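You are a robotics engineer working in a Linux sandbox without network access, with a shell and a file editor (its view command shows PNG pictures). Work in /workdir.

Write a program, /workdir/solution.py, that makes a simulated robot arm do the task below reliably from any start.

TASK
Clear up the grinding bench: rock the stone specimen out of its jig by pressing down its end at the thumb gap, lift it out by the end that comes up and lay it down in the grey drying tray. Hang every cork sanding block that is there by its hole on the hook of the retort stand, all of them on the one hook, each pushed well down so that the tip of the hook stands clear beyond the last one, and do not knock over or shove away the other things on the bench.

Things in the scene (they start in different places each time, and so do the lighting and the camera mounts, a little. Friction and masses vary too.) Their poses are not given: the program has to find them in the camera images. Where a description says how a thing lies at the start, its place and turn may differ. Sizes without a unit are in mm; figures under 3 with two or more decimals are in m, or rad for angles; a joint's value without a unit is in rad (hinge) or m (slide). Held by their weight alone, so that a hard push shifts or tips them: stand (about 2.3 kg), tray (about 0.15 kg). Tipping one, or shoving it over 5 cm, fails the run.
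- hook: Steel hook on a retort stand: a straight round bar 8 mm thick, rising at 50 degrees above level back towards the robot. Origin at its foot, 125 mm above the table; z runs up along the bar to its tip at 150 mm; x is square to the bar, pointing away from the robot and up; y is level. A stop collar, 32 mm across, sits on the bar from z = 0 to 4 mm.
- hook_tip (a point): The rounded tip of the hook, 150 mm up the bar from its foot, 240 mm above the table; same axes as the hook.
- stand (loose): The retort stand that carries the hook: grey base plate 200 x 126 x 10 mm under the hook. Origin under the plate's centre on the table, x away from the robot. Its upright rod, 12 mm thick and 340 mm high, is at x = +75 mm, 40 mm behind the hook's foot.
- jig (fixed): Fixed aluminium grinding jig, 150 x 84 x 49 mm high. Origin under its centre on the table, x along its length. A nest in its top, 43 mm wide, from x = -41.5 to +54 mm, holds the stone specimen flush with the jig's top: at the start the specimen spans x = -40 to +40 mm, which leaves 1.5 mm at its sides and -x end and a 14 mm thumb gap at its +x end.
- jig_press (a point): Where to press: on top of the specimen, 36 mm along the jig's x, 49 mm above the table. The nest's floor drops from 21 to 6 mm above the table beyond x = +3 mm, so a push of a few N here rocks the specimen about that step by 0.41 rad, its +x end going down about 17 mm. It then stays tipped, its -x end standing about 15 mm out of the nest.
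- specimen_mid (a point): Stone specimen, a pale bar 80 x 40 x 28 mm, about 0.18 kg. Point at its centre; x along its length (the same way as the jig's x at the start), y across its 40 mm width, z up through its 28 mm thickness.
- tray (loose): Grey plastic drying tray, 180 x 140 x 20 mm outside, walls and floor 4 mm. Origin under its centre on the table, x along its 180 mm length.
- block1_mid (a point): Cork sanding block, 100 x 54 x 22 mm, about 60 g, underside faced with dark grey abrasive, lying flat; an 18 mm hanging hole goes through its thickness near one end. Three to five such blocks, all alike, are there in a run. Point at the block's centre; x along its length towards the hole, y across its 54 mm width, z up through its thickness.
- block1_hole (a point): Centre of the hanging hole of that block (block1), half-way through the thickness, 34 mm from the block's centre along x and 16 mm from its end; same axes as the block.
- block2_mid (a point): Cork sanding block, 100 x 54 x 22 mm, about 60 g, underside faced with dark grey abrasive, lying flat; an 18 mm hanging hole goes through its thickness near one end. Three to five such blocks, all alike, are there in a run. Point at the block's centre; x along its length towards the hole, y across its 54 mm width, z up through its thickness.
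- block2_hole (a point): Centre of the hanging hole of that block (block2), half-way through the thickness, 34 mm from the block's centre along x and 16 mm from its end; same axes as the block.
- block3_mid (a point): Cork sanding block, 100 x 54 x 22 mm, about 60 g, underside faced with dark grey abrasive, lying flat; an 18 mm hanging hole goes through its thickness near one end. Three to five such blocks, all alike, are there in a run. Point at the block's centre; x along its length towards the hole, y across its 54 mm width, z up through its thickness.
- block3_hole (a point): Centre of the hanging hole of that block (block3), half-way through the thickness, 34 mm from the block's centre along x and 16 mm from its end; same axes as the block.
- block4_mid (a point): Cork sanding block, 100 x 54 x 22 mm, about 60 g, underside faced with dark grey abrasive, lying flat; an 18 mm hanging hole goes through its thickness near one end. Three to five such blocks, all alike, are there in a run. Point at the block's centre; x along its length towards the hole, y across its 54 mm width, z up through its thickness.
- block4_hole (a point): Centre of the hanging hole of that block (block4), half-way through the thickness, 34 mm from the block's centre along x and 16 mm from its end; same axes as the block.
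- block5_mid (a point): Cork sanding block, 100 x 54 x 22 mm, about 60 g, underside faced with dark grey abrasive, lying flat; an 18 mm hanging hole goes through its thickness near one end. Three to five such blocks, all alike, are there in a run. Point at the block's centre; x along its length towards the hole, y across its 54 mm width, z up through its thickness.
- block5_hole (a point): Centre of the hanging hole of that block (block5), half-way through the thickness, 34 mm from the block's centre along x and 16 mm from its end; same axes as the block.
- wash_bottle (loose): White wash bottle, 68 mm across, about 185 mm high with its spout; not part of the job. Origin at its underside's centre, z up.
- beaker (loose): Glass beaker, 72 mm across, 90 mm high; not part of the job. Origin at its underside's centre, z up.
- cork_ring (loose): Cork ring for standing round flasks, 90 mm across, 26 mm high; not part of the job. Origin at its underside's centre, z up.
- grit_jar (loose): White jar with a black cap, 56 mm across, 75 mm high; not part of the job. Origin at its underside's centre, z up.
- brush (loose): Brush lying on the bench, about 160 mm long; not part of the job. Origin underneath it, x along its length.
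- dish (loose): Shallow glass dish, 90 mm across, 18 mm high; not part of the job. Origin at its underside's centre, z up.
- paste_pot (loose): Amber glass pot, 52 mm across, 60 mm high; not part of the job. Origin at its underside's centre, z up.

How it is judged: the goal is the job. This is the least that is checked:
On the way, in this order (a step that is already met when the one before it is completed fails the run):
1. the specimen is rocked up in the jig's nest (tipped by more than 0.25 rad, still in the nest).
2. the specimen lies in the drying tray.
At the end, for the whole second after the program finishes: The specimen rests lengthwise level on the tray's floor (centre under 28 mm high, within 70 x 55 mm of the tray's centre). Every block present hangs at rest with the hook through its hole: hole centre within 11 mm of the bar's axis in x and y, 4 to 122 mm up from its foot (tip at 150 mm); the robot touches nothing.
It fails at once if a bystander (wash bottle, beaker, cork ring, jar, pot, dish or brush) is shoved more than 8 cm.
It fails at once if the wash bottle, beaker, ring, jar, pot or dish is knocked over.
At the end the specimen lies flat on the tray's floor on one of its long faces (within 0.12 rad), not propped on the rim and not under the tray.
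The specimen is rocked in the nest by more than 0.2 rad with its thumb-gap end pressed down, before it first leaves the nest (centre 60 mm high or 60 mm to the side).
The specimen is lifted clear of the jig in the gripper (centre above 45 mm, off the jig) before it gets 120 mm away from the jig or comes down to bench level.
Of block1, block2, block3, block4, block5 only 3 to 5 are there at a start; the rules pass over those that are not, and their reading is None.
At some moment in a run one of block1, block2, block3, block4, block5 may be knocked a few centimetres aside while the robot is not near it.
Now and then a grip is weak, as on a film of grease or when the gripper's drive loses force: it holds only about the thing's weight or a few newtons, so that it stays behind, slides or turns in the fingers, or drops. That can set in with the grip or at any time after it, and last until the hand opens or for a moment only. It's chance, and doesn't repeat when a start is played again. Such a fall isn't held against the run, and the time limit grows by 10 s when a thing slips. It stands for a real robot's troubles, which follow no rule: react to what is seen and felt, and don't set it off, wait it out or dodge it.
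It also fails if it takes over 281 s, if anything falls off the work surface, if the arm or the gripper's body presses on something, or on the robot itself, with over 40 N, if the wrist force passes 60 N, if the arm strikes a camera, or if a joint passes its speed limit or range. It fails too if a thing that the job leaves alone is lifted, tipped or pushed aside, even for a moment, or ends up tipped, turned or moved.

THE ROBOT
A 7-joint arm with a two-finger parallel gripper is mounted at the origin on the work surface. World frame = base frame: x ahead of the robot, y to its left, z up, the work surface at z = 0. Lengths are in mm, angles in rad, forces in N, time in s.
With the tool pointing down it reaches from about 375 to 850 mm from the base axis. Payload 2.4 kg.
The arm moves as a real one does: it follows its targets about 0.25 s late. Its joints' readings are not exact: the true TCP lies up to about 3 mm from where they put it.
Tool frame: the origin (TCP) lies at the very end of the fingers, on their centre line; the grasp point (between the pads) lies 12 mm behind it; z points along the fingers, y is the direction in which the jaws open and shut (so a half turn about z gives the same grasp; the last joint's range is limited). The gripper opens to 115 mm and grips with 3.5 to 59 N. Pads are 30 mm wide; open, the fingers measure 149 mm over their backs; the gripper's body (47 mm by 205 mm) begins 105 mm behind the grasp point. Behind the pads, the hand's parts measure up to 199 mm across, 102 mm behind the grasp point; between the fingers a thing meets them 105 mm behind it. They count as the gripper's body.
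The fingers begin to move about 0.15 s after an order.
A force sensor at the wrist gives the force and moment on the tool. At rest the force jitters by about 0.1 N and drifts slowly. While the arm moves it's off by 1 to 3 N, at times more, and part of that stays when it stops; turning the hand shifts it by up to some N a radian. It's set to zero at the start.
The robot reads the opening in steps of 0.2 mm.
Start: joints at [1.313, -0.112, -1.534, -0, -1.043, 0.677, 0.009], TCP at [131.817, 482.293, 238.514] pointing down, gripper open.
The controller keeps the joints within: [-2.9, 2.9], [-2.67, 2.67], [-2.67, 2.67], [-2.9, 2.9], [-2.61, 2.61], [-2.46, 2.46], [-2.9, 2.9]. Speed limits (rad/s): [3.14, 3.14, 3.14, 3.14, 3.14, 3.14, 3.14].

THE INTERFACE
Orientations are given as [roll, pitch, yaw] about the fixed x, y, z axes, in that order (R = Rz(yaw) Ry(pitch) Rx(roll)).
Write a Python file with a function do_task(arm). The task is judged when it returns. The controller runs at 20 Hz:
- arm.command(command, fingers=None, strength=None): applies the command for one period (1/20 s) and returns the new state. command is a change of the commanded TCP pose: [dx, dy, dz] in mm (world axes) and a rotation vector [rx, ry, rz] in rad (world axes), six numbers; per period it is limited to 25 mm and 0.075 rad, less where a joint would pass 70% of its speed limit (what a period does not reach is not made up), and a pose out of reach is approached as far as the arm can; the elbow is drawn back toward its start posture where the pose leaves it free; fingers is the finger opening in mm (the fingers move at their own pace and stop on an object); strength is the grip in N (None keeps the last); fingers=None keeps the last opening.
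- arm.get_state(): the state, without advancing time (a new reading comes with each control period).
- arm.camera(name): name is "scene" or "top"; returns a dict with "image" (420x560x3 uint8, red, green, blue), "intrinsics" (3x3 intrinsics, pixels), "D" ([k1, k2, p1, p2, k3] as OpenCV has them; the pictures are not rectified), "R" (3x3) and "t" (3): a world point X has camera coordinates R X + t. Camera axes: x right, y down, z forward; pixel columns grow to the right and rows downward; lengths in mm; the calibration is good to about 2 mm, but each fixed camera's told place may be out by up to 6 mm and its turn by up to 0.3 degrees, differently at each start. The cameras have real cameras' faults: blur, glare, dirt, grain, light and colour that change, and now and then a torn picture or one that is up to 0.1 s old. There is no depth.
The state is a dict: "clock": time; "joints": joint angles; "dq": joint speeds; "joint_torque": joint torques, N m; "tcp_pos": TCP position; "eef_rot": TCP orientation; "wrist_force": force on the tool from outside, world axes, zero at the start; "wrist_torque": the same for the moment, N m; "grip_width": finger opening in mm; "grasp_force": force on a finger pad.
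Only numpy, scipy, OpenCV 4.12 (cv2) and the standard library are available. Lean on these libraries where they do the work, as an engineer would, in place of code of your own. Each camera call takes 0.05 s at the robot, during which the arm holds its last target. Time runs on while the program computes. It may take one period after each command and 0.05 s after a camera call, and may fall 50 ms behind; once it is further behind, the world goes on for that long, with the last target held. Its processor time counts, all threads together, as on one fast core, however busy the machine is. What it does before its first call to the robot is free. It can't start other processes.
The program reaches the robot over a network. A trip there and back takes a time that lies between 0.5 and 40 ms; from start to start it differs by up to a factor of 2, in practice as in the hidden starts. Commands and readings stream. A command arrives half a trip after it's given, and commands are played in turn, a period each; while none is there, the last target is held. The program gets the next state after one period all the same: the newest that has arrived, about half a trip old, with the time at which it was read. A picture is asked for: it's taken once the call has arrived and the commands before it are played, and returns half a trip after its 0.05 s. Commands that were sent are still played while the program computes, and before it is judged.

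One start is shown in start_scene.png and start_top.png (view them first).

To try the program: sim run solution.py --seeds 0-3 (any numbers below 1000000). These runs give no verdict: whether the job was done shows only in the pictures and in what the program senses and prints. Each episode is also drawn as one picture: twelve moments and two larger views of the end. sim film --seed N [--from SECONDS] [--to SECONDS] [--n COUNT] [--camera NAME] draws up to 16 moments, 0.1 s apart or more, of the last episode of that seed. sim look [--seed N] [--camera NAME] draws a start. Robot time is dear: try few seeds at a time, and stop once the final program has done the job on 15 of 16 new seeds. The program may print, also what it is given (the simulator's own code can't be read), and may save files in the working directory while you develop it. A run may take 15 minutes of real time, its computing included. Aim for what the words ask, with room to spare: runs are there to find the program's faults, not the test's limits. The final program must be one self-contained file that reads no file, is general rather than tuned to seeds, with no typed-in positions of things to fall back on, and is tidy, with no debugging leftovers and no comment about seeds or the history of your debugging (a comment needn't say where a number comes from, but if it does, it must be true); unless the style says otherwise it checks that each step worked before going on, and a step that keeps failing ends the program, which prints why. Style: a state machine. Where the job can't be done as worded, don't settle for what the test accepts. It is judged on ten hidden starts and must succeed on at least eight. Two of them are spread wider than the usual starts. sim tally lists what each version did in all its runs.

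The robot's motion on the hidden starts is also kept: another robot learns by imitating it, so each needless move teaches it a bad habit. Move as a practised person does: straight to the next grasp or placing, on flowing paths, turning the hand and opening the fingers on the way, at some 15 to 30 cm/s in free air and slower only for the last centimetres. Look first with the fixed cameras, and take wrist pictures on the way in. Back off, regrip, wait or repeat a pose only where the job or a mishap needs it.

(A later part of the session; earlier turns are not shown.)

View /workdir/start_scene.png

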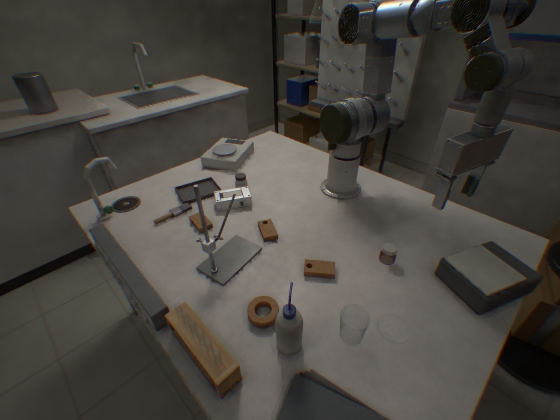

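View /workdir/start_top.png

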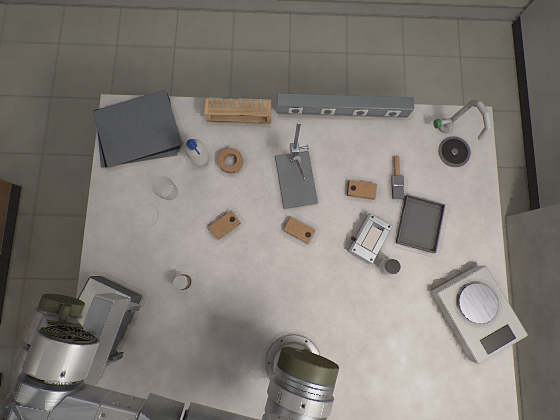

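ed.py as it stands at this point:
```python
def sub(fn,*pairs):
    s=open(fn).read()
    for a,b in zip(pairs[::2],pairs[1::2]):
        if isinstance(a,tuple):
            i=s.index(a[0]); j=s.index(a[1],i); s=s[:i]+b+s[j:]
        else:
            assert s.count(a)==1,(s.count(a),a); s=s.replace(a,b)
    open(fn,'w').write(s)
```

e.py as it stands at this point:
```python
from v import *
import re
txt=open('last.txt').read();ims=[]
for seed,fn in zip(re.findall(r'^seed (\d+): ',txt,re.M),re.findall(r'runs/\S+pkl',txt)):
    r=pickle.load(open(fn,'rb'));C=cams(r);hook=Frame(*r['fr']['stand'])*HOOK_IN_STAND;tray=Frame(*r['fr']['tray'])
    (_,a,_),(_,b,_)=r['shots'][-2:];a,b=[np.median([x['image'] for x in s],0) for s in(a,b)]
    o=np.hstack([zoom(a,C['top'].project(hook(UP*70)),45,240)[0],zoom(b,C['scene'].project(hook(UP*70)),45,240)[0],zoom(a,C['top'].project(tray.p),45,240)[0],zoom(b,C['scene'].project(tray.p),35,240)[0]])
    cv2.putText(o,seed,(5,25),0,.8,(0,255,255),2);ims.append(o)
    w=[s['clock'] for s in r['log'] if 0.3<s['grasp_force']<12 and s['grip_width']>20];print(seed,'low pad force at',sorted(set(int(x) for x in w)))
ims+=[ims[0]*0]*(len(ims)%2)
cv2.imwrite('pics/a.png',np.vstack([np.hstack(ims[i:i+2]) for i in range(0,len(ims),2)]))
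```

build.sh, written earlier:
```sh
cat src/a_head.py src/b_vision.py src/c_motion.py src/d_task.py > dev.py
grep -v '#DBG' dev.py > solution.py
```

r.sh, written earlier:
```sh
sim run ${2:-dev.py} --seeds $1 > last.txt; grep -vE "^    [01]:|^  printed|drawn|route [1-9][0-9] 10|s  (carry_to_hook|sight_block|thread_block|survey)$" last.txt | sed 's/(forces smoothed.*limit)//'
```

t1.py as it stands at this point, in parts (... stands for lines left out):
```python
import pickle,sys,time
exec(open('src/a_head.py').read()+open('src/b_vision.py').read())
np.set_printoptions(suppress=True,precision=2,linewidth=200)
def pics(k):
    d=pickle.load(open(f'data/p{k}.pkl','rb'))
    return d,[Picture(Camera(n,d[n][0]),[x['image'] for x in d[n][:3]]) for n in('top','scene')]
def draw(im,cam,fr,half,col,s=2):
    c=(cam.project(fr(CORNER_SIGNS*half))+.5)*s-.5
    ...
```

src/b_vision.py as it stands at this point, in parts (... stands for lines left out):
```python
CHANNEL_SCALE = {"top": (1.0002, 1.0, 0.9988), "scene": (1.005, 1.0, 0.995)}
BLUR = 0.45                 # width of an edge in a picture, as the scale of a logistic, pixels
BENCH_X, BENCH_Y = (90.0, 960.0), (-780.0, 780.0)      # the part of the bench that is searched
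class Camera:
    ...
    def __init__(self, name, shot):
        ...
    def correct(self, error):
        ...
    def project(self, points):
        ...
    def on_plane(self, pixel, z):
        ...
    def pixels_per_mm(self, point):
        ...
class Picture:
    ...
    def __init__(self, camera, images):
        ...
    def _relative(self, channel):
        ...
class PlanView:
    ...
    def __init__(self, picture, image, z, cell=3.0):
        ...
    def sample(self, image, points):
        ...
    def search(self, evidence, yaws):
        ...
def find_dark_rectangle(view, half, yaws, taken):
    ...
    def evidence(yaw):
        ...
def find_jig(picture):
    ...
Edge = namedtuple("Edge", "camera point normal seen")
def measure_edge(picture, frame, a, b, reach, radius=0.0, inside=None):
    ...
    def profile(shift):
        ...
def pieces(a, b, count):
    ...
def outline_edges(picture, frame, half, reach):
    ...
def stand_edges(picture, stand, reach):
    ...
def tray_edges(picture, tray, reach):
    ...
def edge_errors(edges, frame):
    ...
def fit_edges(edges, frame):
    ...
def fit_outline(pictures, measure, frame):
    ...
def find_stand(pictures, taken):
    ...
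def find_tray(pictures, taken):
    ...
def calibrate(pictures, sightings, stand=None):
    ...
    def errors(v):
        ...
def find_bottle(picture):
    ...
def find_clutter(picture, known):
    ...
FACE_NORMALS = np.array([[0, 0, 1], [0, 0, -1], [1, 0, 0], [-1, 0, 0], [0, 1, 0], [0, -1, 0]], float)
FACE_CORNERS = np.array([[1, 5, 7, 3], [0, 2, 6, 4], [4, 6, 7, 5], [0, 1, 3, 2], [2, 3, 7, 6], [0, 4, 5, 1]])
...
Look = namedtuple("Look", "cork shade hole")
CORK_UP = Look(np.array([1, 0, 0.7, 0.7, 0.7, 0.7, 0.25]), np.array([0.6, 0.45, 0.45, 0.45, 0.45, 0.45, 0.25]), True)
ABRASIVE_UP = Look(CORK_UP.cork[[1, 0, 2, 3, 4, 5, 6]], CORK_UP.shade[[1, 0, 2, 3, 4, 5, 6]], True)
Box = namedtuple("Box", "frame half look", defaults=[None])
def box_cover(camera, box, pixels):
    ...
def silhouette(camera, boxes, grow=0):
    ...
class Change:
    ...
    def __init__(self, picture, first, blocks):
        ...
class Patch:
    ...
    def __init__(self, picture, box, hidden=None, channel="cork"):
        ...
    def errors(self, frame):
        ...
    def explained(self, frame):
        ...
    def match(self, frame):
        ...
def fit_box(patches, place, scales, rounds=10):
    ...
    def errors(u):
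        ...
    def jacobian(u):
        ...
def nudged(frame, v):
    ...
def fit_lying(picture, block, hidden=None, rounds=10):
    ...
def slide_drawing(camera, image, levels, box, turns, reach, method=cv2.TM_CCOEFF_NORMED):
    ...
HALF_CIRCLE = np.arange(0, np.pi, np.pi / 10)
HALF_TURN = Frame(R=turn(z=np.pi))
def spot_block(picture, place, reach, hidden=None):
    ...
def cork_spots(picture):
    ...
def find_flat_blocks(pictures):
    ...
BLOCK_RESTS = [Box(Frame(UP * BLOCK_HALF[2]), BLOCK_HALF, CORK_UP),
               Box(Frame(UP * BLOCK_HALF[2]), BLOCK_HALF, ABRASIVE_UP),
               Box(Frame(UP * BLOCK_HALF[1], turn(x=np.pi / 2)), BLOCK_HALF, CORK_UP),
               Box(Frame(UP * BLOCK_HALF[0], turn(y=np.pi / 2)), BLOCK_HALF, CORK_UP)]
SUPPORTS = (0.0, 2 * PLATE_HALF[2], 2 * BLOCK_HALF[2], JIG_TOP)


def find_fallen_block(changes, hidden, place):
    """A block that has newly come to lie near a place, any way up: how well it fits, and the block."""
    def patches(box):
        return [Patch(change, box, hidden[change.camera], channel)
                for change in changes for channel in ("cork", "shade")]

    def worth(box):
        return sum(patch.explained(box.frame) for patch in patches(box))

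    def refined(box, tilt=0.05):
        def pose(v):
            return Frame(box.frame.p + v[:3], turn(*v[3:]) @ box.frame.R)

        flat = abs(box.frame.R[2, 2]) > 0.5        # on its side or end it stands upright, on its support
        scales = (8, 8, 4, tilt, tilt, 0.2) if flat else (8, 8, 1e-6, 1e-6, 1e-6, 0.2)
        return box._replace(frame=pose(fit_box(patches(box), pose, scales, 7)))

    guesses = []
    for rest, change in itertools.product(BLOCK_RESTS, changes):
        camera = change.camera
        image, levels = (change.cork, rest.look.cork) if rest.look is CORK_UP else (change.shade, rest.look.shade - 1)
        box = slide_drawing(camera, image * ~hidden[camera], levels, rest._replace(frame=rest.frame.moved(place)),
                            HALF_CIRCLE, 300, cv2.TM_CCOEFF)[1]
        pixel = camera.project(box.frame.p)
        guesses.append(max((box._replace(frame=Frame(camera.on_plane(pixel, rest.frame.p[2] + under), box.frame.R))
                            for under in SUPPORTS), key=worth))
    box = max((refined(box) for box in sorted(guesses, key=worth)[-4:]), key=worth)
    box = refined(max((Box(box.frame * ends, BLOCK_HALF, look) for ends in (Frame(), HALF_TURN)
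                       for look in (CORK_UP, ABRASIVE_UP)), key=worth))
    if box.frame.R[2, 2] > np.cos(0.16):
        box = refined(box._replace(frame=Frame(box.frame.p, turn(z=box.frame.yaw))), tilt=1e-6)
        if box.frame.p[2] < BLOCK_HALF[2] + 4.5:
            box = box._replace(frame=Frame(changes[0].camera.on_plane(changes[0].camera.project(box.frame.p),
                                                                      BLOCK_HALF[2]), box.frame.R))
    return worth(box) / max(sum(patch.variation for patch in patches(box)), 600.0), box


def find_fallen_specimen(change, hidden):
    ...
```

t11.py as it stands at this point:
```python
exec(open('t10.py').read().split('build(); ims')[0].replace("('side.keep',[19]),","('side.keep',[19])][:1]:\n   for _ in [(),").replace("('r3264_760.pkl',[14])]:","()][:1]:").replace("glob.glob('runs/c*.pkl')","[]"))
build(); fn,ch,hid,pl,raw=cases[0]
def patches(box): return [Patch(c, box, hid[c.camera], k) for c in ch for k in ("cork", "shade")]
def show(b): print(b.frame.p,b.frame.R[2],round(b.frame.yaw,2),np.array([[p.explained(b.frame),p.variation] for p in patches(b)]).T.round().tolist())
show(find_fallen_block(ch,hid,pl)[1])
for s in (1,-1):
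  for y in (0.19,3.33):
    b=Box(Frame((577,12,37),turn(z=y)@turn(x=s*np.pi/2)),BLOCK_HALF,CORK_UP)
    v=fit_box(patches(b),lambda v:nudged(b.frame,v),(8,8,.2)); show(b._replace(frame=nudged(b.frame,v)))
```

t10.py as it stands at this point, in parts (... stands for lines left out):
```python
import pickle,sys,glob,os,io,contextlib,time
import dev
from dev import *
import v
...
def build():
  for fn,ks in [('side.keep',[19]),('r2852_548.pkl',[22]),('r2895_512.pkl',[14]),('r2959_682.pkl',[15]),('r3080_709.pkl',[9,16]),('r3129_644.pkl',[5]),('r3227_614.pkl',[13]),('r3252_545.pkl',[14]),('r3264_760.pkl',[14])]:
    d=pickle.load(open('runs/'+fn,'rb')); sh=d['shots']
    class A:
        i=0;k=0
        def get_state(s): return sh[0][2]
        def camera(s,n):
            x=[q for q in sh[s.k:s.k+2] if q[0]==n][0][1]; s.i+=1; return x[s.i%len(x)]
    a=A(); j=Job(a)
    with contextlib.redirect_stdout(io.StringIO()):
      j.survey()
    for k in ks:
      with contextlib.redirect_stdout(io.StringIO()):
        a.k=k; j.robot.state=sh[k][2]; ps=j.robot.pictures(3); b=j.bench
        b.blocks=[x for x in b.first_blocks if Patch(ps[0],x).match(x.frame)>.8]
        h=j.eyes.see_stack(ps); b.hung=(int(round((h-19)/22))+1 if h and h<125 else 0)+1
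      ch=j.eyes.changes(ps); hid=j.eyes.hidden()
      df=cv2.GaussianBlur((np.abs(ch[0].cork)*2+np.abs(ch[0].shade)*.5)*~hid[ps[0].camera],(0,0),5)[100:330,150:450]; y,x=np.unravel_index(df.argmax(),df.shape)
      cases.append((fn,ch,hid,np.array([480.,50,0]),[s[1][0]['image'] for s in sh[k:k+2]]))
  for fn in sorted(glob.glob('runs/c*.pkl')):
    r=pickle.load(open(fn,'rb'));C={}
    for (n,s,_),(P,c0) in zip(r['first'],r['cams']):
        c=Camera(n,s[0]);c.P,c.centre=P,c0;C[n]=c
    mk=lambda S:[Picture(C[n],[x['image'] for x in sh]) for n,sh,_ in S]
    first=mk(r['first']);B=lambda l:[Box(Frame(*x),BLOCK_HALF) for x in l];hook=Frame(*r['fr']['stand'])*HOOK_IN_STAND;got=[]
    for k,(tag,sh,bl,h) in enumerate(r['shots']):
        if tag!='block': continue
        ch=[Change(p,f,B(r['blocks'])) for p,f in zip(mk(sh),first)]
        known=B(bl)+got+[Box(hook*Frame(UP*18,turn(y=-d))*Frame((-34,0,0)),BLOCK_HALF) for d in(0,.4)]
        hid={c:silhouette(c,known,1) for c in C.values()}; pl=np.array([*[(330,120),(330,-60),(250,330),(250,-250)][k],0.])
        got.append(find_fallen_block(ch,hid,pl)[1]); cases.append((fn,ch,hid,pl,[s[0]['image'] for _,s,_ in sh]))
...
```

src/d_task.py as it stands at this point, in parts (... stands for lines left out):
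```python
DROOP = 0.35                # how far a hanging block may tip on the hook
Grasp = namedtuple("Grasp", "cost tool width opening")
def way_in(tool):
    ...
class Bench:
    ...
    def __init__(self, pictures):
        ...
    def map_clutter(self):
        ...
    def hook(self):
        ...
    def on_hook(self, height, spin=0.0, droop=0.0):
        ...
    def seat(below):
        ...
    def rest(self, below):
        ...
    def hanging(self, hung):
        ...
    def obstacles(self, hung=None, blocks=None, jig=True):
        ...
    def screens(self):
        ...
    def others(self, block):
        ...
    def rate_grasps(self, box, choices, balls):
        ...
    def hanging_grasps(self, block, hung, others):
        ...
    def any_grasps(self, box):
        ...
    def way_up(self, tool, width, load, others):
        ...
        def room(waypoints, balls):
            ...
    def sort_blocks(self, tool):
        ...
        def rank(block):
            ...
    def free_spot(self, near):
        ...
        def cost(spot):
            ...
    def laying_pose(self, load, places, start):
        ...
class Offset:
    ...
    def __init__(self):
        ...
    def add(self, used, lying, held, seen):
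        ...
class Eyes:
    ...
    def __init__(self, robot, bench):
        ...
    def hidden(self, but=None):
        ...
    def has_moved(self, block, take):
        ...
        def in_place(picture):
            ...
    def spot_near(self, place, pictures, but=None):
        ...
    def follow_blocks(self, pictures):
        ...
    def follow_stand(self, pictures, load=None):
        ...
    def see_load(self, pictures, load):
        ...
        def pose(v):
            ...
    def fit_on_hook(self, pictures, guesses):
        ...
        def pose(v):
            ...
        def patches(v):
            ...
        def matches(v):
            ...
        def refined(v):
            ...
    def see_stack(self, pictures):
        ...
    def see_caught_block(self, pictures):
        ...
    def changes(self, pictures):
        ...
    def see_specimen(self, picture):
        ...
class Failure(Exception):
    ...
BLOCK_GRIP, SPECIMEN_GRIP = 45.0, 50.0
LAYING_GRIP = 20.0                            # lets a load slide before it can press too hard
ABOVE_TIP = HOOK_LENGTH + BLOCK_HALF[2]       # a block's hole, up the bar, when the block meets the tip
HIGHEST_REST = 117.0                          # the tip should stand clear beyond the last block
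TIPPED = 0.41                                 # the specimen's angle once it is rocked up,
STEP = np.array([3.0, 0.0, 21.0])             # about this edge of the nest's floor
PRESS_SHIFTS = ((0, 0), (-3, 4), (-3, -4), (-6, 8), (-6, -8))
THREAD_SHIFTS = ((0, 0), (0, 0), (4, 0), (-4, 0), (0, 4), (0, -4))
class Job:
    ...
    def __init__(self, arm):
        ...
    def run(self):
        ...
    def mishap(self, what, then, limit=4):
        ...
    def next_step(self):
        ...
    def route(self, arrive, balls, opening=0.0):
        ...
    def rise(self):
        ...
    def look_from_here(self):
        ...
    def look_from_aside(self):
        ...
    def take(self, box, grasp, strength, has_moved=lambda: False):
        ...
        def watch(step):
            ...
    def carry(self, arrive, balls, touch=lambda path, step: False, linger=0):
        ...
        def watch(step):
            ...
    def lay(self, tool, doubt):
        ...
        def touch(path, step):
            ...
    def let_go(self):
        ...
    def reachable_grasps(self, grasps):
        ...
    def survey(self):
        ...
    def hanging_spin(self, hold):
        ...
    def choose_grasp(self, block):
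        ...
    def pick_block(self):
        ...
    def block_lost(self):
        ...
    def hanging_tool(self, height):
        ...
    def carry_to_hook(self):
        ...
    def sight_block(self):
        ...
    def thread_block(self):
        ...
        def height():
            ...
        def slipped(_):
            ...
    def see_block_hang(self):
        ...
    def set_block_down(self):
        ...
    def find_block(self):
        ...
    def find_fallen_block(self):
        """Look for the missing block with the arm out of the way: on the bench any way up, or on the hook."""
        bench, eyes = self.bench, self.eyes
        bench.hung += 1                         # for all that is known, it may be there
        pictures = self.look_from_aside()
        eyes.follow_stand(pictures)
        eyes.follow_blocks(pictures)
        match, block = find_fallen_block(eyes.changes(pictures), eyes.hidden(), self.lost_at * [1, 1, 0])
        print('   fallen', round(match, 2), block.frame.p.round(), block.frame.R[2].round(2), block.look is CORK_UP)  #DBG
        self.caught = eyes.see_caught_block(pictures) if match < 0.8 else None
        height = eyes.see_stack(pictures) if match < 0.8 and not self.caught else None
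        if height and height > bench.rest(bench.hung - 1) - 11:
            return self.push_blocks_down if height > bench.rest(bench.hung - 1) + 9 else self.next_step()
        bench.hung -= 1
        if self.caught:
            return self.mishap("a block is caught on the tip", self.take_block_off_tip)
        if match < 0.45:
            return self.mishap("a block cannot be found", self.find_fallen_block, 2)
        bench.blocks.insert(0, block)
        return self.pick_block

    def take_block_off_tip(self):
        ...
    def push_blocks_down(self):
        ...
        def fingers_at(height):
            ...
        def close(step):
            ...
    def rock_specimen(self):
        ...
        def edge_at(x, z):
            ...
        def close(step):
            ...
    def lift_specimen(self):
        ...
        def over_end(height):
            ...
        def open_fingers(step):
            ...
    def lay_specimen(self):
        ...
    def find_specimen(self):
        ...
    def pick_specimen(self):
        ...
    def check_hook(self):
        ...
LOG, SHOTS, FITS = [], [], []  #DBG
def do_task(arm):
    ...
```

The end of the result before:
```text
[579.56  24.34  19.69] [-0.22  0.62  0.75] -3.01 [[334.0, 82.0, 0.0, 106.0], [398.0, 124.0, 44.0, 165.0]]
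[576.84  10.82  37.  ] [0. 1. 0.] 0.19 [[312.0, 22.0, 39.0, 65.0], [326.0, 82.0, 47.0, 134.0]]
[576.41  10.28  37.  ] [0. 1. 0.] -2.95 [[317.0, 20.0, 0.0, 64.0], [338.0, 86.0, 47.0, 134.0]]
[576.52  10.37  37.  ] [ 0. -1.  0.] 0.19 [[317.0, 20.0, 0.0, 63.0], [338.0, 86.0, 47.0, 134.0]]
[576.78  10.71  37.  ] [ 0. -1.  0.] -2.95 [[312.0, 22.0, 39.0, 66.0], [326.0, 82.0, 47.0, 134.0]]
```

```bash
cd /workdir && export OMP_NUM_THREADS=1 OPENBLAS_NUM_THREADS=1 && python3 - <<'E'
from ed import sub
sub('src/b_vision.py',
'''        return sum(patch.explained(box.frame) for patch in patches(box))
''','''        tilt = np.arccos(min(np.abs(box.frame.R[2]).max(), 1.0))       # a tilted box is too good at passing for a shadow
        return sum(patch.explained(box.frame) for patch in patches(box)) * (1 - 0.7 * max(tilt - 0.15, 0))
''')
E
sh build.sh; python3 t10.py; python3 - <<'E'
import pickle
from dev import *
np.set_printoptions(suppress=True,precision=2,linewidth=200)
d=pickle.load(open('runs/side.keep','rb')); sh=d['shots']
class A:
    i=0;k=0
    def get_state(s): return sh[0][2]
    def camera(s,n):
        x=[q for q in sh[s.k:s.k+2] if q[0]==n][0][1]; s.i+=1; return x[s.i%len(x)]
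j=Job(A()); j.survey(); b=j.bench; b.blocks=b.blocks[1:]
bl=Box(Frame((577,11,37),turn(z=.19)@turn(x=np.pi/2)),BLOCK_HALF,CORK_UP); b.blocks.insert(0,bl)
for h in range(5):
    b.hung=h; g,_=j.choose_grasp(bl); print('\n',h,round(g.cost),g.width,g.opening,pose_vector(g.tool),(bl.frame.inverse()*g.tool).p)
    ld=Box(g.tool.inverse()*bl.frame,BLOCK_HALF); s=b.free_spot(g.tool.p); t=b.laying_pose(ld,[(0.0, Frame.level(*s, yaw)) for yaw in np.arange(8) * np.pi / 4],g.tool); print(t and (t*ld.frame).R[2])
E
```

```text
side.keep 0.43 [579.56  24.34  19.69] -3.01 [-0.22  0.62  0.75] False 0.51
r2852_548.pkl 0.9 [426.81  69.8   11.  ] 2.39 [0. 0. 1.] False 0.55
r2895_512.pkl 0.1 [732.29   7.28  14.17] 3.03 [-0.04  0.28  0.96] True 0.51
r2959_682.pkl 0.89 [557.34 190.48  11.  ] -2.45 [ 0. -0.  1.] False 0.53
r3080_709.pkl 0.87 [526.49 128.41  11.  ] -0.17 [0. 0. 1.] False 0.57
r3080_709.pkl 0.91 [427.25 195.46  11.  ] -0.25 [-0.  0.  1.] False 0.52
r3129_644.pkl 0.25 [457.86 296.52  27.  ] 1.57 [-0.  1.  0.] False 0.47
r3227_614.pkl 0.89 [524.92 147.87  20.64] 0.24 [-0. -0.  1.] False 0.53
r3252_545.pkl 0.48 [ 546.65 -287.15   47.77] -2.45 [-0.25  0.16  0.96] True 0.53
r3264_760.pkl 0.96 [295.5   26.61  11.  ] 0.38 [-0.  0.  1.] False 0.5
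runs/c2954.pkl 0.93 [376.77 124.24  11.  ] 0.41 [-0. -0.  1.] False 0.53
runs/c2954.pkl 0.88 [377.15 -60.48  11.  ] -1.46 [ 0. -0.  1.] False 0.49
runs/c2988.pkl 0.91 [379.91 130.95  11.  ] 1.23 [-0.  0.  1.] False 0.49
runs/c2988.pkl 0.85 [343.58 -58.79  11.  ] 1.32 [0. 0. 1.] True 0.49
runs/c2988.pkl 0.88 [304.49 318.74  11.  ] 1.85 [-0.  0.  1.] False 0.57
runs/c3196.pkl 0.93 [377.23 123.    11.  ] -0.24 [-0. -0.  1.] False 0.5
runs/c3196.pkl 0.71 [ 431.24 -128.54   11.  ] 2.95 [0. 0. 1.] True 0.51
runs/c3208.pkl 0.9 [377.32 122.91  11.  ] -0.31 [-0. -0.  1.] False 0.5
runs/c3208.pkl 0.7 [382.77 -21.8   11.  ] 2.22 [0. 0. 1.] True 0.55
runs/c3208.pkl 0.77 [277.08 323.96  11.  ] -0.88 [ 0. -0.  1.] False 0.53
0:0.98/0.93 0:0.97/0.97 0:0.98/0.97 0:0.98/0.96 stand [13, 56] cal [ 1.2  2.4 -0.4 -0.4  2.4 -0.3 -1.2 -2.4  3.8 -4.2  0.9 -0.4] [-0.  -0.  -0.2 -0.1 -0.2 -0.2 -0.1 -0. ] 0.15 tray 31           4 blocks

 0 12 100.0 113.88494294468859 [576.17  15.32  31.    -0.49  -0.09  -1.38] [ 0.  -6.  -4.4]
[ 0.    0.32 -0.95]

 1 26 22.0 35.65424540226421 [540.17   3.92  31.     0.05  -0.25   0.19] [-37.5  -6.    0. ]
[-0.25  0.97  0.  ]

 2 28 22.0 35.89418414083846 [540.17   3.92  31.     0.09  -0.49  -2.95] [-37.5  -6.    0. ]
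[-0.48  0.88 -0.  ]

 3 29 100.0 109.92788857779948 [575.44  19.1   31.    -0.79  -0.15  -1.38] [-0.   -6.   -8.25]
[ 0.  0. -1.]

 4 29 100.0 109.92788857779948 [575.44  19.1   31.    -0.79  -0.15  -1.38] [-0.   -6.   -8.25]
[ 0.  0. -1.]
```

```bash
cd /workdir && export OMP_NUM_THREADS=1 OPENBLAS_NUM_THREADS=1 && cat >> t11.py <<'E'
print()
for rest, change in itertools.product(BLOCK_RESTS, ch):
    camera = change.camera
    image, levels = (change.cork, rest.look.cork) if rest.look is CORK_UP else (change.shade, rest.look.shade - 1)
    box = slide_drawing(camera, image * ~hid[camera], levels, rest._replace(frame=rest.frame.moved(pl)),HALF_CIRCLE, 300, cv2.TM_CCOEFF)[1]
    pixel = camera.project(box.frame.p)
    for u in (0,10): show(box._replace(frame=Frame(camera.on_plane(pixel, rest.frame.p[2] + u), box.frame.R)))
E
python3 t11.py
```

```text
[579.56  24.34  19.69] [-0.22  0.62  0.75] -3.01 [[334.0, 82.0, 0.0, 106.0], [398.0, 124.0, 44.0, 165.0]]
[576.84  10.82  37.  ] [0. 1. 0.] 0.19 [[312.0, 22.0, 39.0, 65.0], [326.0, 82.0, 47.0, 134.0]]
[576.41  10.28  37.  ] [0. 1. 0.] -2.95 [[317.0, 20.0, 0.0, 64.0], [338.0, 86.0, 47.0, 134.0]]
[576.52  10.37  37.  ] [ 0. -1.  0.] 0.19 [[317.0, 20.0, 0.0, 63.0], [338.0, 86.0, 47.0, 134.0]]
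[576.78  10.71  37.  ] [ 0. -1.  0.] -2.95 [[312.0, 22.0, 39.0, 66.0], [326.0, 82.0, 47.0, 134.0]]

[549.67  33.72  11.  ] [0. 0. 1.] 1.57 [[0.0, 56.0, 0.0, 67.0], [453.0, 162.0, 28.0, 191.0]]
[547.75  33.8   21.  ] [0. 0. 1.] 1.57 [[0.0, 55.0, 0.0, 45.0], [454.0, 162.0, 34.0, 187.0]]
[570.46  -5.99  11.  ] [0. 0. 1.] 2.83 [[0.0, 55.0, 0.0, 53.0], [445.0, 148.0, 46.0, 146.0]]
[576.38   2.96  21.  ] [0. 0. 1.] 2.83 [[0.0, 80.0, 0.0, 53.0], [424.0, 142.0, 46.0, 146.0]]
[541.58   8.4   11.  ] [0. 0. 1.] 1.26 [[0.0, 78.0, 0.0, 44.0], [461.0, 164.0, 30.0, 155.0]]
[539.73   8.68  21.  ] [0. 0. 1.] 1.26 [[0.0, 78.0, 0.0, 39.0], [462.0, 166.0, 21.0, 149.0]]
[584.02  23.17  11.  ] [0. 0. 1.] 0.0 [[84.0, 59.0, 0.0, 115.0], [385.0, 119.0, 45.0, 186.0]]
[589.76  31.73  21.  ] [0. 0. 1.] 0.0 [[0.0, 55.0, 0.0, 122.0], [400.0, 129.0, 45.0, 194.0]]
[548.1    5.09  27.  ] [0. 1. 0.] 0.31 [[308.0, 20.0, 0.0, 21.0], [406.0, 122.0, 42.0, 151.0]]
[546.16   5.4   37.  ] [0. 1. 0.] 0.31 [[308.0, 19.0, 0.0, 24.0], [406.0, 121.0, 35.0, 158.0]]
[576.72   9.47  27.  ] [0. 1. 0.] 2.51 [[0.0, 58.0, 0.0, 39.0], [357.0, 118.0, 42.0, 143.0]]
[582.69  18.4   37.  ] [0. 1. 0.] 2.51 [[0.0, 39.0, 0.0, 39.0], [253.0, 111.0, 43.0, 150.0]]
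[547.11  12.96  50.  ] [-1.  0.  0.] 2.83 [[226.0, 47.0, 0.0, 48.0], [372.0, 111.0, 15.0, 123.0]]
[545.15  13.21  60.  ] [-1.  0.  0.] 2.83 [[227.0, 50.0, 0.0, 28.0], [375.0, 114.0, 14.0, 119.0]]
[612.24  24.34  50.  ] [-1.  0.  0.] 0.94 [[0.0, 0.0, 0.0, 27.0], [15.0, 26.0, 38.0, 103.0]]
[617.89  33.35  60.  ] [-1.  0.  0.] 0.94 [[0.0, 7.0, 0.0, 27.0], [8.0, 21.0, 38.0, 102.0]]
```

```bash
cd /workdir && export OMP_NUM_THREADS=1 OPENBLAS_NUM_THREADS=1 && python3 - <<'E'
from ed import sub
sub('src/b_vision.py',
'''        guesses.append(max((box._replace(frame=Frame(camera.on_plane(pixel, rest.frame.p[2] + under), box.frame.R))
                            for under in SUPPORTS), key=worth))
''','''        frames = [Frame(camera.on_plane(pixel, rest.frame.p[2] + under), box.frame.R) for under in SUPPORTS]
        lengthwise = box.frame.R[:, 0] * [1, 1, 0]                     # one end may be hidden
        guesses.append(max((box._replace(frame=frame.moved(shift * lengthwise))
                            for frame in frames for shift in (0, -25, 25)), key=worth))
''')
E
sh build.sh; python3 t10.py
```

```text
side.keep 0.68 [576.92  11.1   27.  ] 0.22 [-0.  1. -0.] False 0.69
r2852_548.pkl 0.9 [426.81  69.8   11.  ] 2.39 [0. 0. 1.] False 0.77
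r2895_512.pkl 0.09 [821.58   8.4   -7.74] 2.98 [ 0.13 -0.44  0.89] False 0.78
r2959_682.pkl 0.89 [557.34 190.48  11.  ] -2.45 [ 0. -0.  1.] False 0.79
r3080_709.pkl 0.87 [526.49 128.41  11.  ] -0.17 [0. 0. 1.] False 0.82
r3080_709.pkl 0.91 [427.25 195.46  11.  ] -0.25 [-0.  0.  1.] False 0.76
r3129_644.pkl 0.25 [457.86 296.52  27.  ] 1.57 [-0.  1.  0.] False 0.7
r3227_614.pkl 0.89 [524.92 147.87  20.64] 0.24 [-0. -0.  1.] False 0.75
r3252_545.pkl 0.47 [ 541.11 -289.98   45.01] -2.65 [-0.15 -0.51  0.85] False 0.79
r3264_760.pkl 0.96 [295.5   26.61  11.  ] 0.38 [-0.  0.  1.] False 0.78
runs/c2954.pkl 0.93 [376.77 124.24  11.  ] 0.41 [-0. -0.  1.] False 0.74
runs/c2954.pkl 0.88 [377.15 -60.48  11.  ] -1.46 [ 0. -0.  1.] False 0.72
runs/c2988.pkl 0.91 [379.91 130.95  11.  ] 1.23 [-0.  0.  1.] False 0.75
runs/c2988.pkl 0.85 [343.58 -58.79  11.  ] 1.32 [0. 0. 1.] True 0.75
runs/c2988.pkl 0.88 [304.49 318.74  11.  ] 1.85 [-0.  0.  1.] False 0.79
runs/c3196.pkl 0.93 [377.23 123.    11.  ] -0.24 [-0. -0.  1.] False 0.76
runs/c3196.pkl 0.71 [ 431.26 -128.51   11.  ] 2.95 [0. 0. 1.] True 0.75
runs/c3208.pkl 0.9 [377.32 122.91  11.  ] -0.31 [-0. -0.  1.] False 0.73
runs/c3208.pkl 0.7 [382.77 -21.8   11.  ] 2.22 [0. 0. 1.] True 0.77
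runs/c3208.pkl 0.77 [277.08 323.96  11.  ] -0.88 [ 0. -0.  1.] False 0.78
```

```bash
cd /workdir && export OMP_NUM_THREADS=1 OPENBLAS_NUM_THREADS=1 && python3 - <<'E'
from ed import sub
sub('src/b_vision.py',
('        flat = abs(box.frame.R[2, 2])','    guesses = []'),
'''        if abs(box.frame.R[2, 2]) < 0.5:
            tilt = 1e-6                      # on its side or its end it stands upright
        return box._replace(frame=pose(fit_box(patches(box), pose, (8, 8, 4, tilt, tilt, 0.2), 7)))

''')
E
sh build.sh; python3 t10.py | head -3; echo '[["thread_block",1,0.8,0.9],["carry_to_hook",3,2.9,3.2]]' > plan.json && sh r.sh 16,18 inj.py | grep -vE " (est|stand) "; python3 e.py
```

```text
side.keep 0.73 [576.68  10.73  37.13] -2.95 [-0. -1. -0.] False 0.63
r2852_548.pkl 0.9 [426.81  69.8   11.  ] 2.39 [0. 0. 1.] False 0.65
r2895_512.pkl 0.09 [821.58   8.4   -7.74] 2.98 [ 0.13 -0.44  0.89] False 0.68
seed 16: ran (19.64 s, 4.22 s of it while the program computed)
  peaks : {'wrist_N': 2.84, 'joint_speed': 0.33}
       0.0 s  pick_block
       grasp [326. 321.  11.] 1.75 0.0 [-10.   0.  -6.] [ 0.   -0.    1.75] 74 0.0
       load [-4.46 -0.28  5.57  0.09] [0.94 0.91]
       INJECT ('thread_block', 1) 0.8 [508.  21. 218.]
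       seat lost 141.4
              a block was not felt to seat
       9.4 s  see_block_hang
       stack [135.52, 0.02, 0.09, -4.87] [0. 0.] -3.0
      10.3 s  find_fallen_block
       fallen 0.26 [578.  30.  18.] [ 0. -0.  1.] False
       stack [144.75, 0.15, 0.95, -19.34] [0. 0.] 19.0
       stack [137.61, -0.55, -0.06, -6.44] [0. 0.] 19.0
              a block cannot be found
      14.0 s  find_fallen_block
       fallen 0.26 [578.  30.  19.] [-0.  0.  1.] False
       stack [145.03, 0.14, 0.97, -22.39] [0. 0.] 19.0
       stack [137.1, -0.45, -0.06, -4.97] [0. 0.] 19.0
              a block cannot be found
      15.4 s  find_fallen_block
       fallen 0.26 [578.  31.  18.] [-0. -0.  1.] False
       stack [145.22, -0.01, 0.86, -7.64] [0. 0.] 19.0
       stack [136.56, -0.44, -0.07, -2.72] [0. 0.] 19.0
    Stopped: a block cannot be found, 3 times.
    runs/r2993_416.pkl
seed 18: ran (20.07 s, 4.34 s of it while the program computed)
  peaks : {'wrist_N': 2.68, 'joint_speed': 0.28}
       0.0 s  pick_block
       grasp [303. 311.  11.] -0.18 0.0 [-10.  -0.  -6.] [ 0.   -0.   -0.18] 74 0.0
       load [-1.92  1.95 -0.69 -0.01] [0.95 0.83]
       INJECT ('thread_block', 1) 0.8 [546.  37. 221.]
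       seat lost 137.9
              a block was not felt to seat
       9.4 s  see_block_hang
       stack [32.93, -0.26, 0.3, -0.47] [0.   0.57] -3.0
      10.5 s  find_fallen_block
       near [(np.float64(0.99), array([-27., -39.,   0.]), np.float64(1.0)), (0.0, array([  73., -138.,    0.]), np.float64(1.0))]
       fallen 0.21 [627.  23.  11.] [0. 0. 1.] True
       stack [153.77, 0.32, 0.89, -0.78] [0. 0.] 19.0
       stack [37.12, -0.33, 0.11, -4.52] [0.   0.58] 19.0
              a block cannot be found
      14.2 s  find_fallen_block
       fallen 0.17 [629.  36.  16.] [0. 0. 1.] True
       stack [152.55, 0.42, 0.88, 1.15] [0. 0.] 19.0
       stack [37.43, -0.33, 0.09, -4.56] [0.   0.58] 19.0
              a block cannot be found
      15.8 s  find_fallen_block
       fallen 0.25 [627.  24.  11.] [0. 0. 1.] False
       stack [153.88, 0.6, 0.86, 2.69] [0. 0.] 19.0
       stack [33.48, -0.27, 0.28, -1.52] [0.   0.52] 19.0
    Stopped: a block cannot be found, 3 times.
    runs/r3091_469.pkl
2 run
16 low pad force at []
18 low pad force at []
```

```bash
cd /workdir && cp runs/r2993_416.pkl runs/u16.keep; cp runs/r3091_469.pkl runs/u18.keep; python3 - <<'E'
import pickle,cv2,numpy as np
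from dev import *
rows=[]
for fn in ('u16','u18'):
    d=pickle.load(open(f'runs/{fn}.keep','rb')); ims=[]; print([(i,s[0],len(s[1]),round(s[2]['clock'],1)) for i,s in enumerate(d['shots'])])
    for s in d['shots'][-2:]:
        c=Camera(s[0],s[1][0]); ims.append(cv2.resize(cv2.getRectSubPix(s[1][0]['image'][:,:,::-1].copy(),(100,100),tuple(c.project(d['fr']['stand'][0]+[0,0,30]))),None,fx=5,fy=5,interpolation=cv2.INTER_CUBIC))
    rows.append(np.hstack(ims))
cv2.imwrite('pics/b.png',np.vstack(rows))
E
```

View /workdir/pics/b.png

```text
[(0, 'top', 3, 0.0), (1, 'scene', 3, 0.0), (2, 'scene', 0, 2.6), (3, 'top', 0, 7.5), (4, 'scene', 1, 7.5), (5, 'top', 3, 10.3), (6, 'scene', 3, 10.3), (7, 'top', 3, 14.0), (8, 'scene', 3, 14.0), (9, 'top', 3, 15.4), (10, 'scene', 3, 15.4), (11, 'top', 3, 16.9), (12, 'scene', 3, 16.9)]
[(0, 'top', 3, 0.0), (1, 'scene', 3, 0.0), (2, 'scene', 0, 2.8), (3, 'top', 0, 7.5), (4, 'scene', 1, 7.5), (5, 'top', 3, 10.5), (6, 'scene', 3, 10.5), (7, 'top', 3, 14.2), (8, 'scene', 3, 14.2), (9, 'top', 3, 15.8), (10, 'scene', 3, 15.8), (11, 'top', 3, 17.4), (12, 'scene', 3, 17.4)]
```

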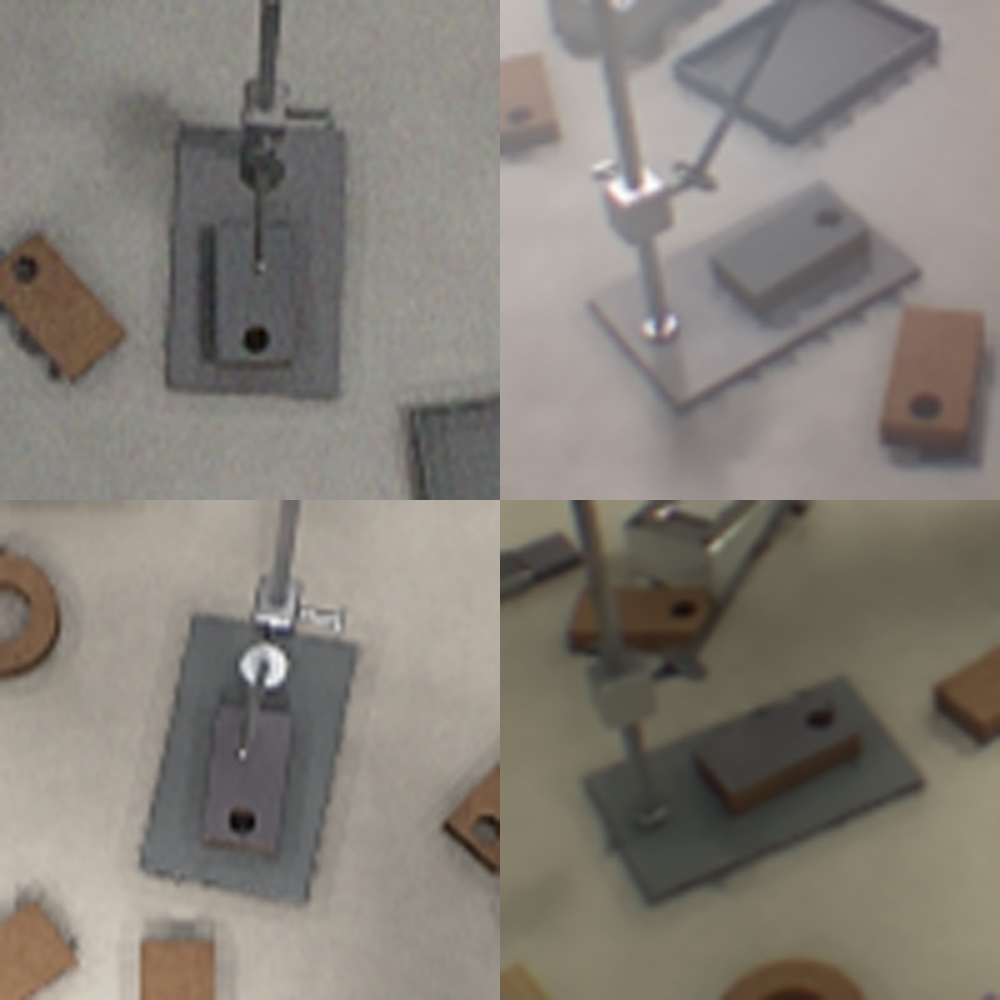

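```bash
cd /workdir && export OMP_NUM_THREADS=1 OPENBLAS_NUM_THREADS=1 && sed -i "s/\[('side.keep',\[19\]),/[('u16.keep',[7,9]),('u18.keep',[7,9]),('side.keep',[19]),/" t10.py && cat > t11.py <<'E'
exec(open('t10.py').read().split('build(); ims')[0].replace(",('side.keep',[19]),","]:\n   for _ in [(),").replace("('r3264_760.pkl',[14])]:","()][:1]:").replace("glob.glob('runs/c*.pkl')","[]"))
build()
for fn,ch,hid,pl,raw in cases:
  def patches(box): return [Patch(c, box, hid[c.camera], k) for c in ch for k in ("cork", "shade")]
  def worth(b): return sum(p.explained(b.frame) for p in patches(b))
  def show(b): print(b.frame.p,b.frame.R[2],round(b.frame.yaw,2),np.array([[p.explained(b.frame),p.variation] for p in patches(b)]).T.round().tolist())
  show(find_fallen_block(ch,hid,pl)[1])
  c=ch[0];cam=c.camera;r=HOLE_RADIUS*cam.pixels_per_mm(pl)
  rel=c.shade/c.before['shade']
  blob=(cv2.GaussianBlur(rel,(0,0),2*r)-cv2.GaussianBlur(rel,(0,0),r/2))*~hid[cam]*silhouette(cam,[Box(Frame(pl),np.array([300,300,0]))])
  _,mx,_,w=cv2.minMaxLoc(blob); print(mx,w)
  g=[Box(Frame(cam.on_plane(w,32)-UP*11,turn(z=y))*Frame((-34,0,0)),BLOCK_HALF,ABRASIVE_UP) for y in np.arange(0,6.28,.314)]
  print(np.round([worth(b) for b in g])); b=max(g,key=worth)
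  v=fit_box(patches(b),lambda v:nudged(b.frame,v),(8,8,.2)); show(b._replace(frame=nudged(b.frame,v))); print()
E
python3 t11.py
```

```text
[578.19  30.29  18.49] [0. 0. 1.] -0.03 [[10.0, 48.0, 0.0, 97.0], [39.0, 161.0, 18.0, 167.0]]
0.5148720741271973 (296, 199)
[ 41.  40.  43.  61.  61.  59.  56.  74.  95. 115. 185. 178. 136. 100.  88.  78.  66.  51.  44.  45.]
[577.88  18.1   21.  ] [0. 0. 1.] -3.12 [[20.0, 78.0, 0.0, 103.0], [36.0, 151.0, 14.0, 146.0]]

[578.34  30.39  18.78] [ 0. -0.  1.] -0.02 [[11.0, 45.0, 0.0, 99.0], [40.0, 152.0, 18.0, 170.0]]
0.48330041766166687 (296, 199)
[ 36.  36.  37.  44.  53.  51.  46.  64.  87. 106. 180. 174. 131.  96.  84.  70.  57.  32.  35.  39.]
[577.91  18.1   21.  ] [0. 0. 1.] -3.12 [[22.0, 69.0, 0.0, 104.0], [38.0, 142.0, 15.0, 148.0]]

[ 616.2  -175.59   11.  ] [0. 0. 1.] 2.41 [[890.0, 464.0, 145.0, 59.0], [903.0, 564.0, 153.0, 79.0]]
0.42274051904678345 (295, 177)
[ 77.  60.  49.  68.  65.  60.  51.  69.  84. 148. 447. 111.  99.  57.  23.  20.  28.  27.  54.  88.]
[625.56  20.53  21.  ] [0. 0. 1.] 3.04 [[44.0, 57.0, 328.0, 126.0], [51.0, 77.0, 343.0, 154.0]]

[ 616.21 -175.58   11.  ] [-0.  0.  1.] 2.41 [[876.0, 445.0, 146.0, 59.0], [889.0, 545.0, 153.0, 80.0]]
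0.42522257566452026 (295, 177)
[ 76.  60.  50.  68.  65.  60.  52.  69.  84. 149. 448. 110.  97.  55.  22.  19.  27.  25.  51.  86.]
[625.63  20.58  21.  ] [0. 0. 1.] 3.04 [[48.0, 57.0, 326.0, 123.0], [57.0, 77.0, 341.0, 150.0]]
```

```bash
cd /workdir && export OMP_NUM_THREADS=1 OPENBLAS_NUM_THREADS=1 && python3 - <<'E'
from ed import sub
sub('src/b_vision.py',
'''def find_fallen_block(changes, hidden, place):
''','''def darkest_hole(change, hidden, place, reach):
    """The pixel near a place where a dark spot the size of a block's hole has newly appeared."""
    radius = HOLE_RADIUS * change.camera.pixels_per_mm(place)
    relative = change.shade / change.before["shade"]
    dip = cv2.GaussianBlur(relative, (0, 0), 2 * radius) - cv2.GaussianBlur(relative, (0, 0), radius / 2)
    return cv2.minMaxLoc(dip * ~hidden * silhouette(change.camera, [Box(Frame(place), np.array([reach, reach, 0]))]))[3]


def find_fallen_block(changes, hidden, place):
''',
'''    box = max((refined(box) for box in sorted(guesses''','''    # Abrasive side up on the grey plate or in the grey tray, little but its hole shows.
    top = changes[0]
    hole = top.camera.on_plane(darkest_hole(top, hidden[top.camera], place, 300), 2 * (BLOCK_HALF[2] + PLATE_HALF[2]))
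    guesses.append(max((Box(Frame(hole, turn(z=yaw)) * Frame((-HOLE_X, 0, -BLOCK_HALF[2])), BLOCK_HALF, ABRASIVE_UP)
                        for yaw in np.append(HALF_CIRCLE, HALF_CIRCLE + np.pi)), key=worth))
    box = max((refined(box) for box in sorted(guesses''',
'600.0), box','350.0), box')
sub('src/d_task.py','if match < 0.45:','if match < 0.4:')
E
sh build.sh; python3 t10.py; sh r.sh 16,18 inj.py | grep -vE " (est|stand) "; python3 e.py
```

```text
u16.keep 0.56 [577.83  23.15  17.77] -3.09 [ 0.01 -0.25  0.97] True 0.81
u16.keep 0.61 [577.8   23.21  17.8 ] -3.1 [ 0.01 -0.25  0.97] True 0.85
u18.keep 0.92 [ 616.2  -175.59   11.  ] 2.41 [0. 0. 1.] False 0.81
u18.keep 0.92 [ 616.21 -175.58   11.  ] 2.41 [-0.  0.  1.] False 0.81
side.keep 0.74 [576.68  10.73  37.13] -2.95 [-0. -1. -0.] False 0.79
r2852_548.pkl 0.9 [426.81  69.8   11.  ] 2.39 [0. 0. 1.] False 0.81
r2895_512.pkl 0.15 [821.58   8.4   -7.74] 2.98 [ 0.13 -0.44  0.89] False 0.88
r2959_682.pkl 0.89 [557.34 190.48  11.  ] -2.45 [ 0. -0.  1.] False 0.85
r3080_709.pkl 0.87 [526.49 128.41  11.  ] -0.17 [0. 0. 1.] False 0.93
r3080_709.pkl 0.91 [427.25 195.46  11.  ] -0.25 [-0.  0.  1.] False 0.89
r3129_644.pkl 0.43 [458.   296.82  25.68] 1.57 [-0.  1. -0.] False 0.81
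r3227_614.pkl 0.89 [524.92 147.87  20.64] 0.24 [-0. -0.  1.] False 0.81
r3252_545.pkl 0.47 [ 541.11 -289.98   45.01] -2.65 [-0.15 -0.51  0.85] False 0.89
r3264_760.pkl 0.96 [295.5   26.61  11.  ] 0.38 [-0.  0.  1.] False 0.9
runs/c2954.pkl 0.93 [376.77 124.24  11.  ] 0.41 [-0. -0.  1.] False 0.84
runs/c2954.pkl 0.88 [377.15 -60.48  11.  ] -1.46 [ 0. -0.  1.] False 0.8
runs/c2988.pkl 0.91 [379.91 130.95  11.  ] 1.23 [-0.  0.  1.] False 0.86
runs/c2988.pkl 0.85 [343.58 -58.79  11.  ] 1.32 [0. 0. 1.] True 0.87
runs/c2988.pkl 0.88 [304.49 318.74  11.  ] 1.85 [-0.  0.  1.] False 0.94
runs/c3196.pkl 0.93 [377.23 123.    11.  ] -0.24 [-0. -0.  1.] False 0.83
runs/c3196.pkl 0.71 [ 431.26 -128.53   11.  ] 2.95 [ 0. -0.  1.] True 0.9
runs/c3208.pkl 0.9 [377.32 122.91  11.  ] -0.31 [-0. -0.  1.] False 0.84
runs/c3208.pkl 0.7 [382.77 -21.8   11.  ] 2.22 [0. 0. 1.] True 0.94
runs/c3208.pkl 0.77 [277.08 323.96  11.  ] -0.88 [ 0. -0.  1.] False 0.86
seed 16: ran (109.17 s, 6.92 s of it while the program computed)
  peaks : {'wrist_N': 8.98, 'joint_speed': 0.59}
       0.0 s  pick_block
       grasp [326. 321.  11.] 1.75 0.0 [-10.   0.  -6.] [ 0.   -0.    1.75] 74 0.0
       load [-4.7  -0.36  5.58  0.09] [0.94 0.91]
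       INJECT ('thread_block', 1) 0.9 [509.  21. 217.]
       seat lost 139.4
              a block was not felt to seat
       9.5 s  see_block_hang
       stack [135.54, -0.05, -0.08, 1.78] [0. 0.] -3.0
      10.5 s  find_fallen_block
       fallen 0.55 [562. 108.  29.] [ 0.06 -0.2   0.98] True
       stack [144.76, 0.33, 1.0, -32.55] [0. 0.] 19.0
       stack [137.58, -0.52, -0.06, -6.7] [0. 0.] 19.0
      14.1 s  pick_block
       grasp [562. 108.  29.] -2.84 5.2 [ 0.  1. -6.] [-0.02  0.06  1.87] 113 None
       blind [0.   0.77]
              a grasp failed
      20.6 s  find_fallen_block
       near [(np.float64(0.95), array([9., 7., 0.]), np.float64(1.0)), (np.float64(0.95), array([10.,  7.,  0.]), np.float64(1.0))]
       fallen 0.57 [597. 112.  38.] [-0. -0.  1.] True
       stack [145.71, -0.05, 0.88, -4.67] [0. 0.] 19.0
       stack [140.35, -0.36, -0.03, -0.26] [0. 0.] 19.0
      24.1 s  pick_block
       grasp [597. 112.  38.] -2.64 8.6 [-10.   0.   2.] [-0.05  0.09  0.5 ] 71 0.0
              a block has moved
      28.0 s  find_block
       near [(0.0, array([135., -99., -27.]), np.float64(0.0)), (0.0, array([ 91., 126., -27.]), np.float64(1.0))]
      28.7 s  find_fallen_block
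       fallen 0.57 [597. 112.  37.] [-0. -0.  1.] True
       stack [145.74, -0.04, 0.87, -4.29] [0. 0.] 19.0
       stack [137.41, -0.58, -0.08, -4.97] [0. 0.] 19.0
      32.2 s  pick_block
       grasp [597. 112.  37.] -2.63 8.6 [-10.   0.   2.] [-0.05  0.09  0.51] 70 0.0
              a block has moved
      36.2 s  find_block
       near [(0.0, array([ 134., -122.,  -26.]), np.float64(0.0)), (0.0, array([ 93., 124., -26.]), np.float64(1.0))]
      36.9 s  find_fallen_block
       fallen 0.65 [578.  66.  24.] [ 0.17 -0.01  0.99] False
       stack [145.17, -0.07, 0.86, -2.18] [0. 0.] 19.0
       stack [137.96, -0.4, -0.05, -1.56] [0. 0.] 19.0
      40.4 s  pick_block
       grasp [578.  66.  24.] 1.86 7.6 [19.  0. -6.] [ 0.   -0.01  1.86] 65 None
       blind [0.   0.97]
      46.0 s  set_block_down
       route 21 2 0
              a block has been laid down for a new grasp
      49.5 s  find_block
       near [(0.0, array([  38., -106.,   11.]), np.float64(0.93)), (0.0, array([29., 33., 11.]), np.float64(1.0))]
      50.9 s  find_fallen_block
       fallen 0.82 [439. 137.  11.] [0. 0. 1.] False
      53.9 s  pick_block
       grasp [439. 137.  11.] 1.58 0.0 [-10.   0.  -6.] [0.   0.   1.58] 74 0.0
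       blind [0. 1.]
       load [-4.17 -1.22  0.94  0.06] [0.83 0.89]
       seat touch 0.0
      65.5 s  pick_block
       grasp [419. 364.  11.] 1.88 0.0 [-10.   0.  -6.] [ 0.   -0.    1.88] 74 0.0
       load [ 0.24 -0.41  3.7   0.02] [0.93 0.89]
       seat touch 1.1
      76.4 s  pick_block
       grasp [585. 169.  11.] 0.97 0.0 [-10.   0.  -6.] [ 0.   -0.    0.97] 74 0.0
       load [-1.58 -0.19  2.37  0.01] [0.92 0.9 ]
       seat touch 1.1
      85.8 s  pick_block
       grasp [ 627. -285.   11.] 1.19 0.0 [-10.   0.  -6.] [ 0.   -0.    1.19] 74 0.0
       load [-0.03 -1.08 -2.91  0.1 ] [0.91 0.91]
       seat touch 0.8
      96.1 s  rock_specimen
       press 0.42 touch [[37.3, -0.5, 37.5], [9.9, -0.5, 49.8]] 0.9
     100.0 s  lift_specimen
       grip 38.5 [-0.2  0.1  0.7] [-14.   -0.   51.6]
     102.3 s  lay_specimen
       lay touch [ 1.1 -0.2  2.1] 39.3
     105.9 s  check_hook
       stack [81.96, -0.0, 0.06, -3.34] [0.94 0.9 ] 85.0
    Done: 4 blocks hang on the hook, the last 82 mm up; the specimen is in the tray.
    runs/r2993_416.pkl
seed 18: ran (98.84 s, 3.45 s of it while the program computed)
  peaks : {'wrist_N': 13.89, 'joint_speed': 0.57}
       0.0 s  pick_block
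       grasp [303. 311.  11.] -0.18 0.0 [-10.  -0.  -6.] [ 0.   -0.   -0.18] 74 0.0
       load [-1.89  1.9  -0.72 -0.01] [0.95 0.83]
       INJECT ('thread_block', 1) 0.9 [547.  37. 220.]
       seat lost 135.3
              a block was not felt to seat
       9.5 s  see_block_hang
       stack [33.37, -0.19, 0.32, 2.2] [0.   0.62] -3.0
      10.7 s  find_fallen_block
       near [(np.float64(0.99), array([-27., -39.,   0.]), np.float64(1.0)), (0.0, array([  73., -138.,    0.]), np.float64(1.0))]
       fallen 0.82 [584.  99.  19.] [-0.07  0.16  0.98] False
      14.4 s  pick_block
       grasp [584.  99.  19.] 2.64 5.9 [-10.   0.  -6.] [-0.17  0.02  2.64] 62 0.0
       blind [0.   0.99]
       load [-1.41  0.48  1.8   0.05] [0.88 0.81]
       seat touch -0.0
      27.4 s  pick_block
       grasp [484. 453.  11.] 0.44 0.0 [-10.  -0.  -6.] [ 0.   -0.    0.44] 67 0.0
       load [-1.82  0.61 -1.42 -0.01] [0.94 0.83]
       seat touch 0.5
      38.2 s  pick_block
       grasp [482. 197.  11.] 2.21 0.0 [-10.   0.  -6.] [ 0.   -0.    2.21] 74 0.0
       load [ 0.  -0.4  0.2 -0. ] [0.97 0.85]
       seat touch 0.4
      49.5 s  pick_block
       grasp [455.  68.  11.] -3.13 0.0 [-10.  -0.  -6.] [ 0.   -0.    0.02] 74 0.0
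              the grip gave way
       load [-0.75 -0.27  1.    0.01] [0.98 0.8 ]
       seat touch 2.7
      60.3 s  pick_block
       grasp [ 616. -175.   11.] 2.41 2.0 [ 0.  0. -6.] [ 0.   -0.    0.84] 114 None
       blind [0.   0.12]
      64.4 s  set_block_down
              a block has been laid down for a new grasp
      67.9 s  find_block
       near [(0.0, array([134., 110.,  11.]), np.float64(0.01)), (np.float64(0.94), array([ 2.,  1., 11.]), np.float64(0.57))]
      69.4 s  find_fallen_block
       fallen 0.94 [ 450. -101.   11.] [0. 0. 1.] True
      73.2 s  pick_block
       grasp [ 450. -101.   11.] 2.35 0.0 [-10.   0.  -6.] [0.   0.   2.35] 74 0.0
       load [-3.6   0.7  -1.17  0.  ] [0.98 0.81]
       seat touch 2.0
      85.4 s  rock_specimen
       press 0.42 touch [[40.4, -0.1, 33.7], [13.0, -0.1, 46.0]] -1.5
      89.4 s  lift_specimen
       grip 39.3 [-0.1 -1.2  1. ] [-13.9  -0.8  49.3]
      91.7 s  lay_specimen
       lay touch [ 0.6 -0.5  0.8] 39.7
      95.5 s  check_hook
       stack [102.96, -0.0, 0.11, -3.85] [0.96 0.8 ] 107.0
    Done: 5 blocks hang on the hook, the last 103 mm up; the specimen is in the tray.
    runs/r3091_469.pkl
2 run
16 low pad force at [19, 91]
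18 low pad force at [9, 52, 78]
```

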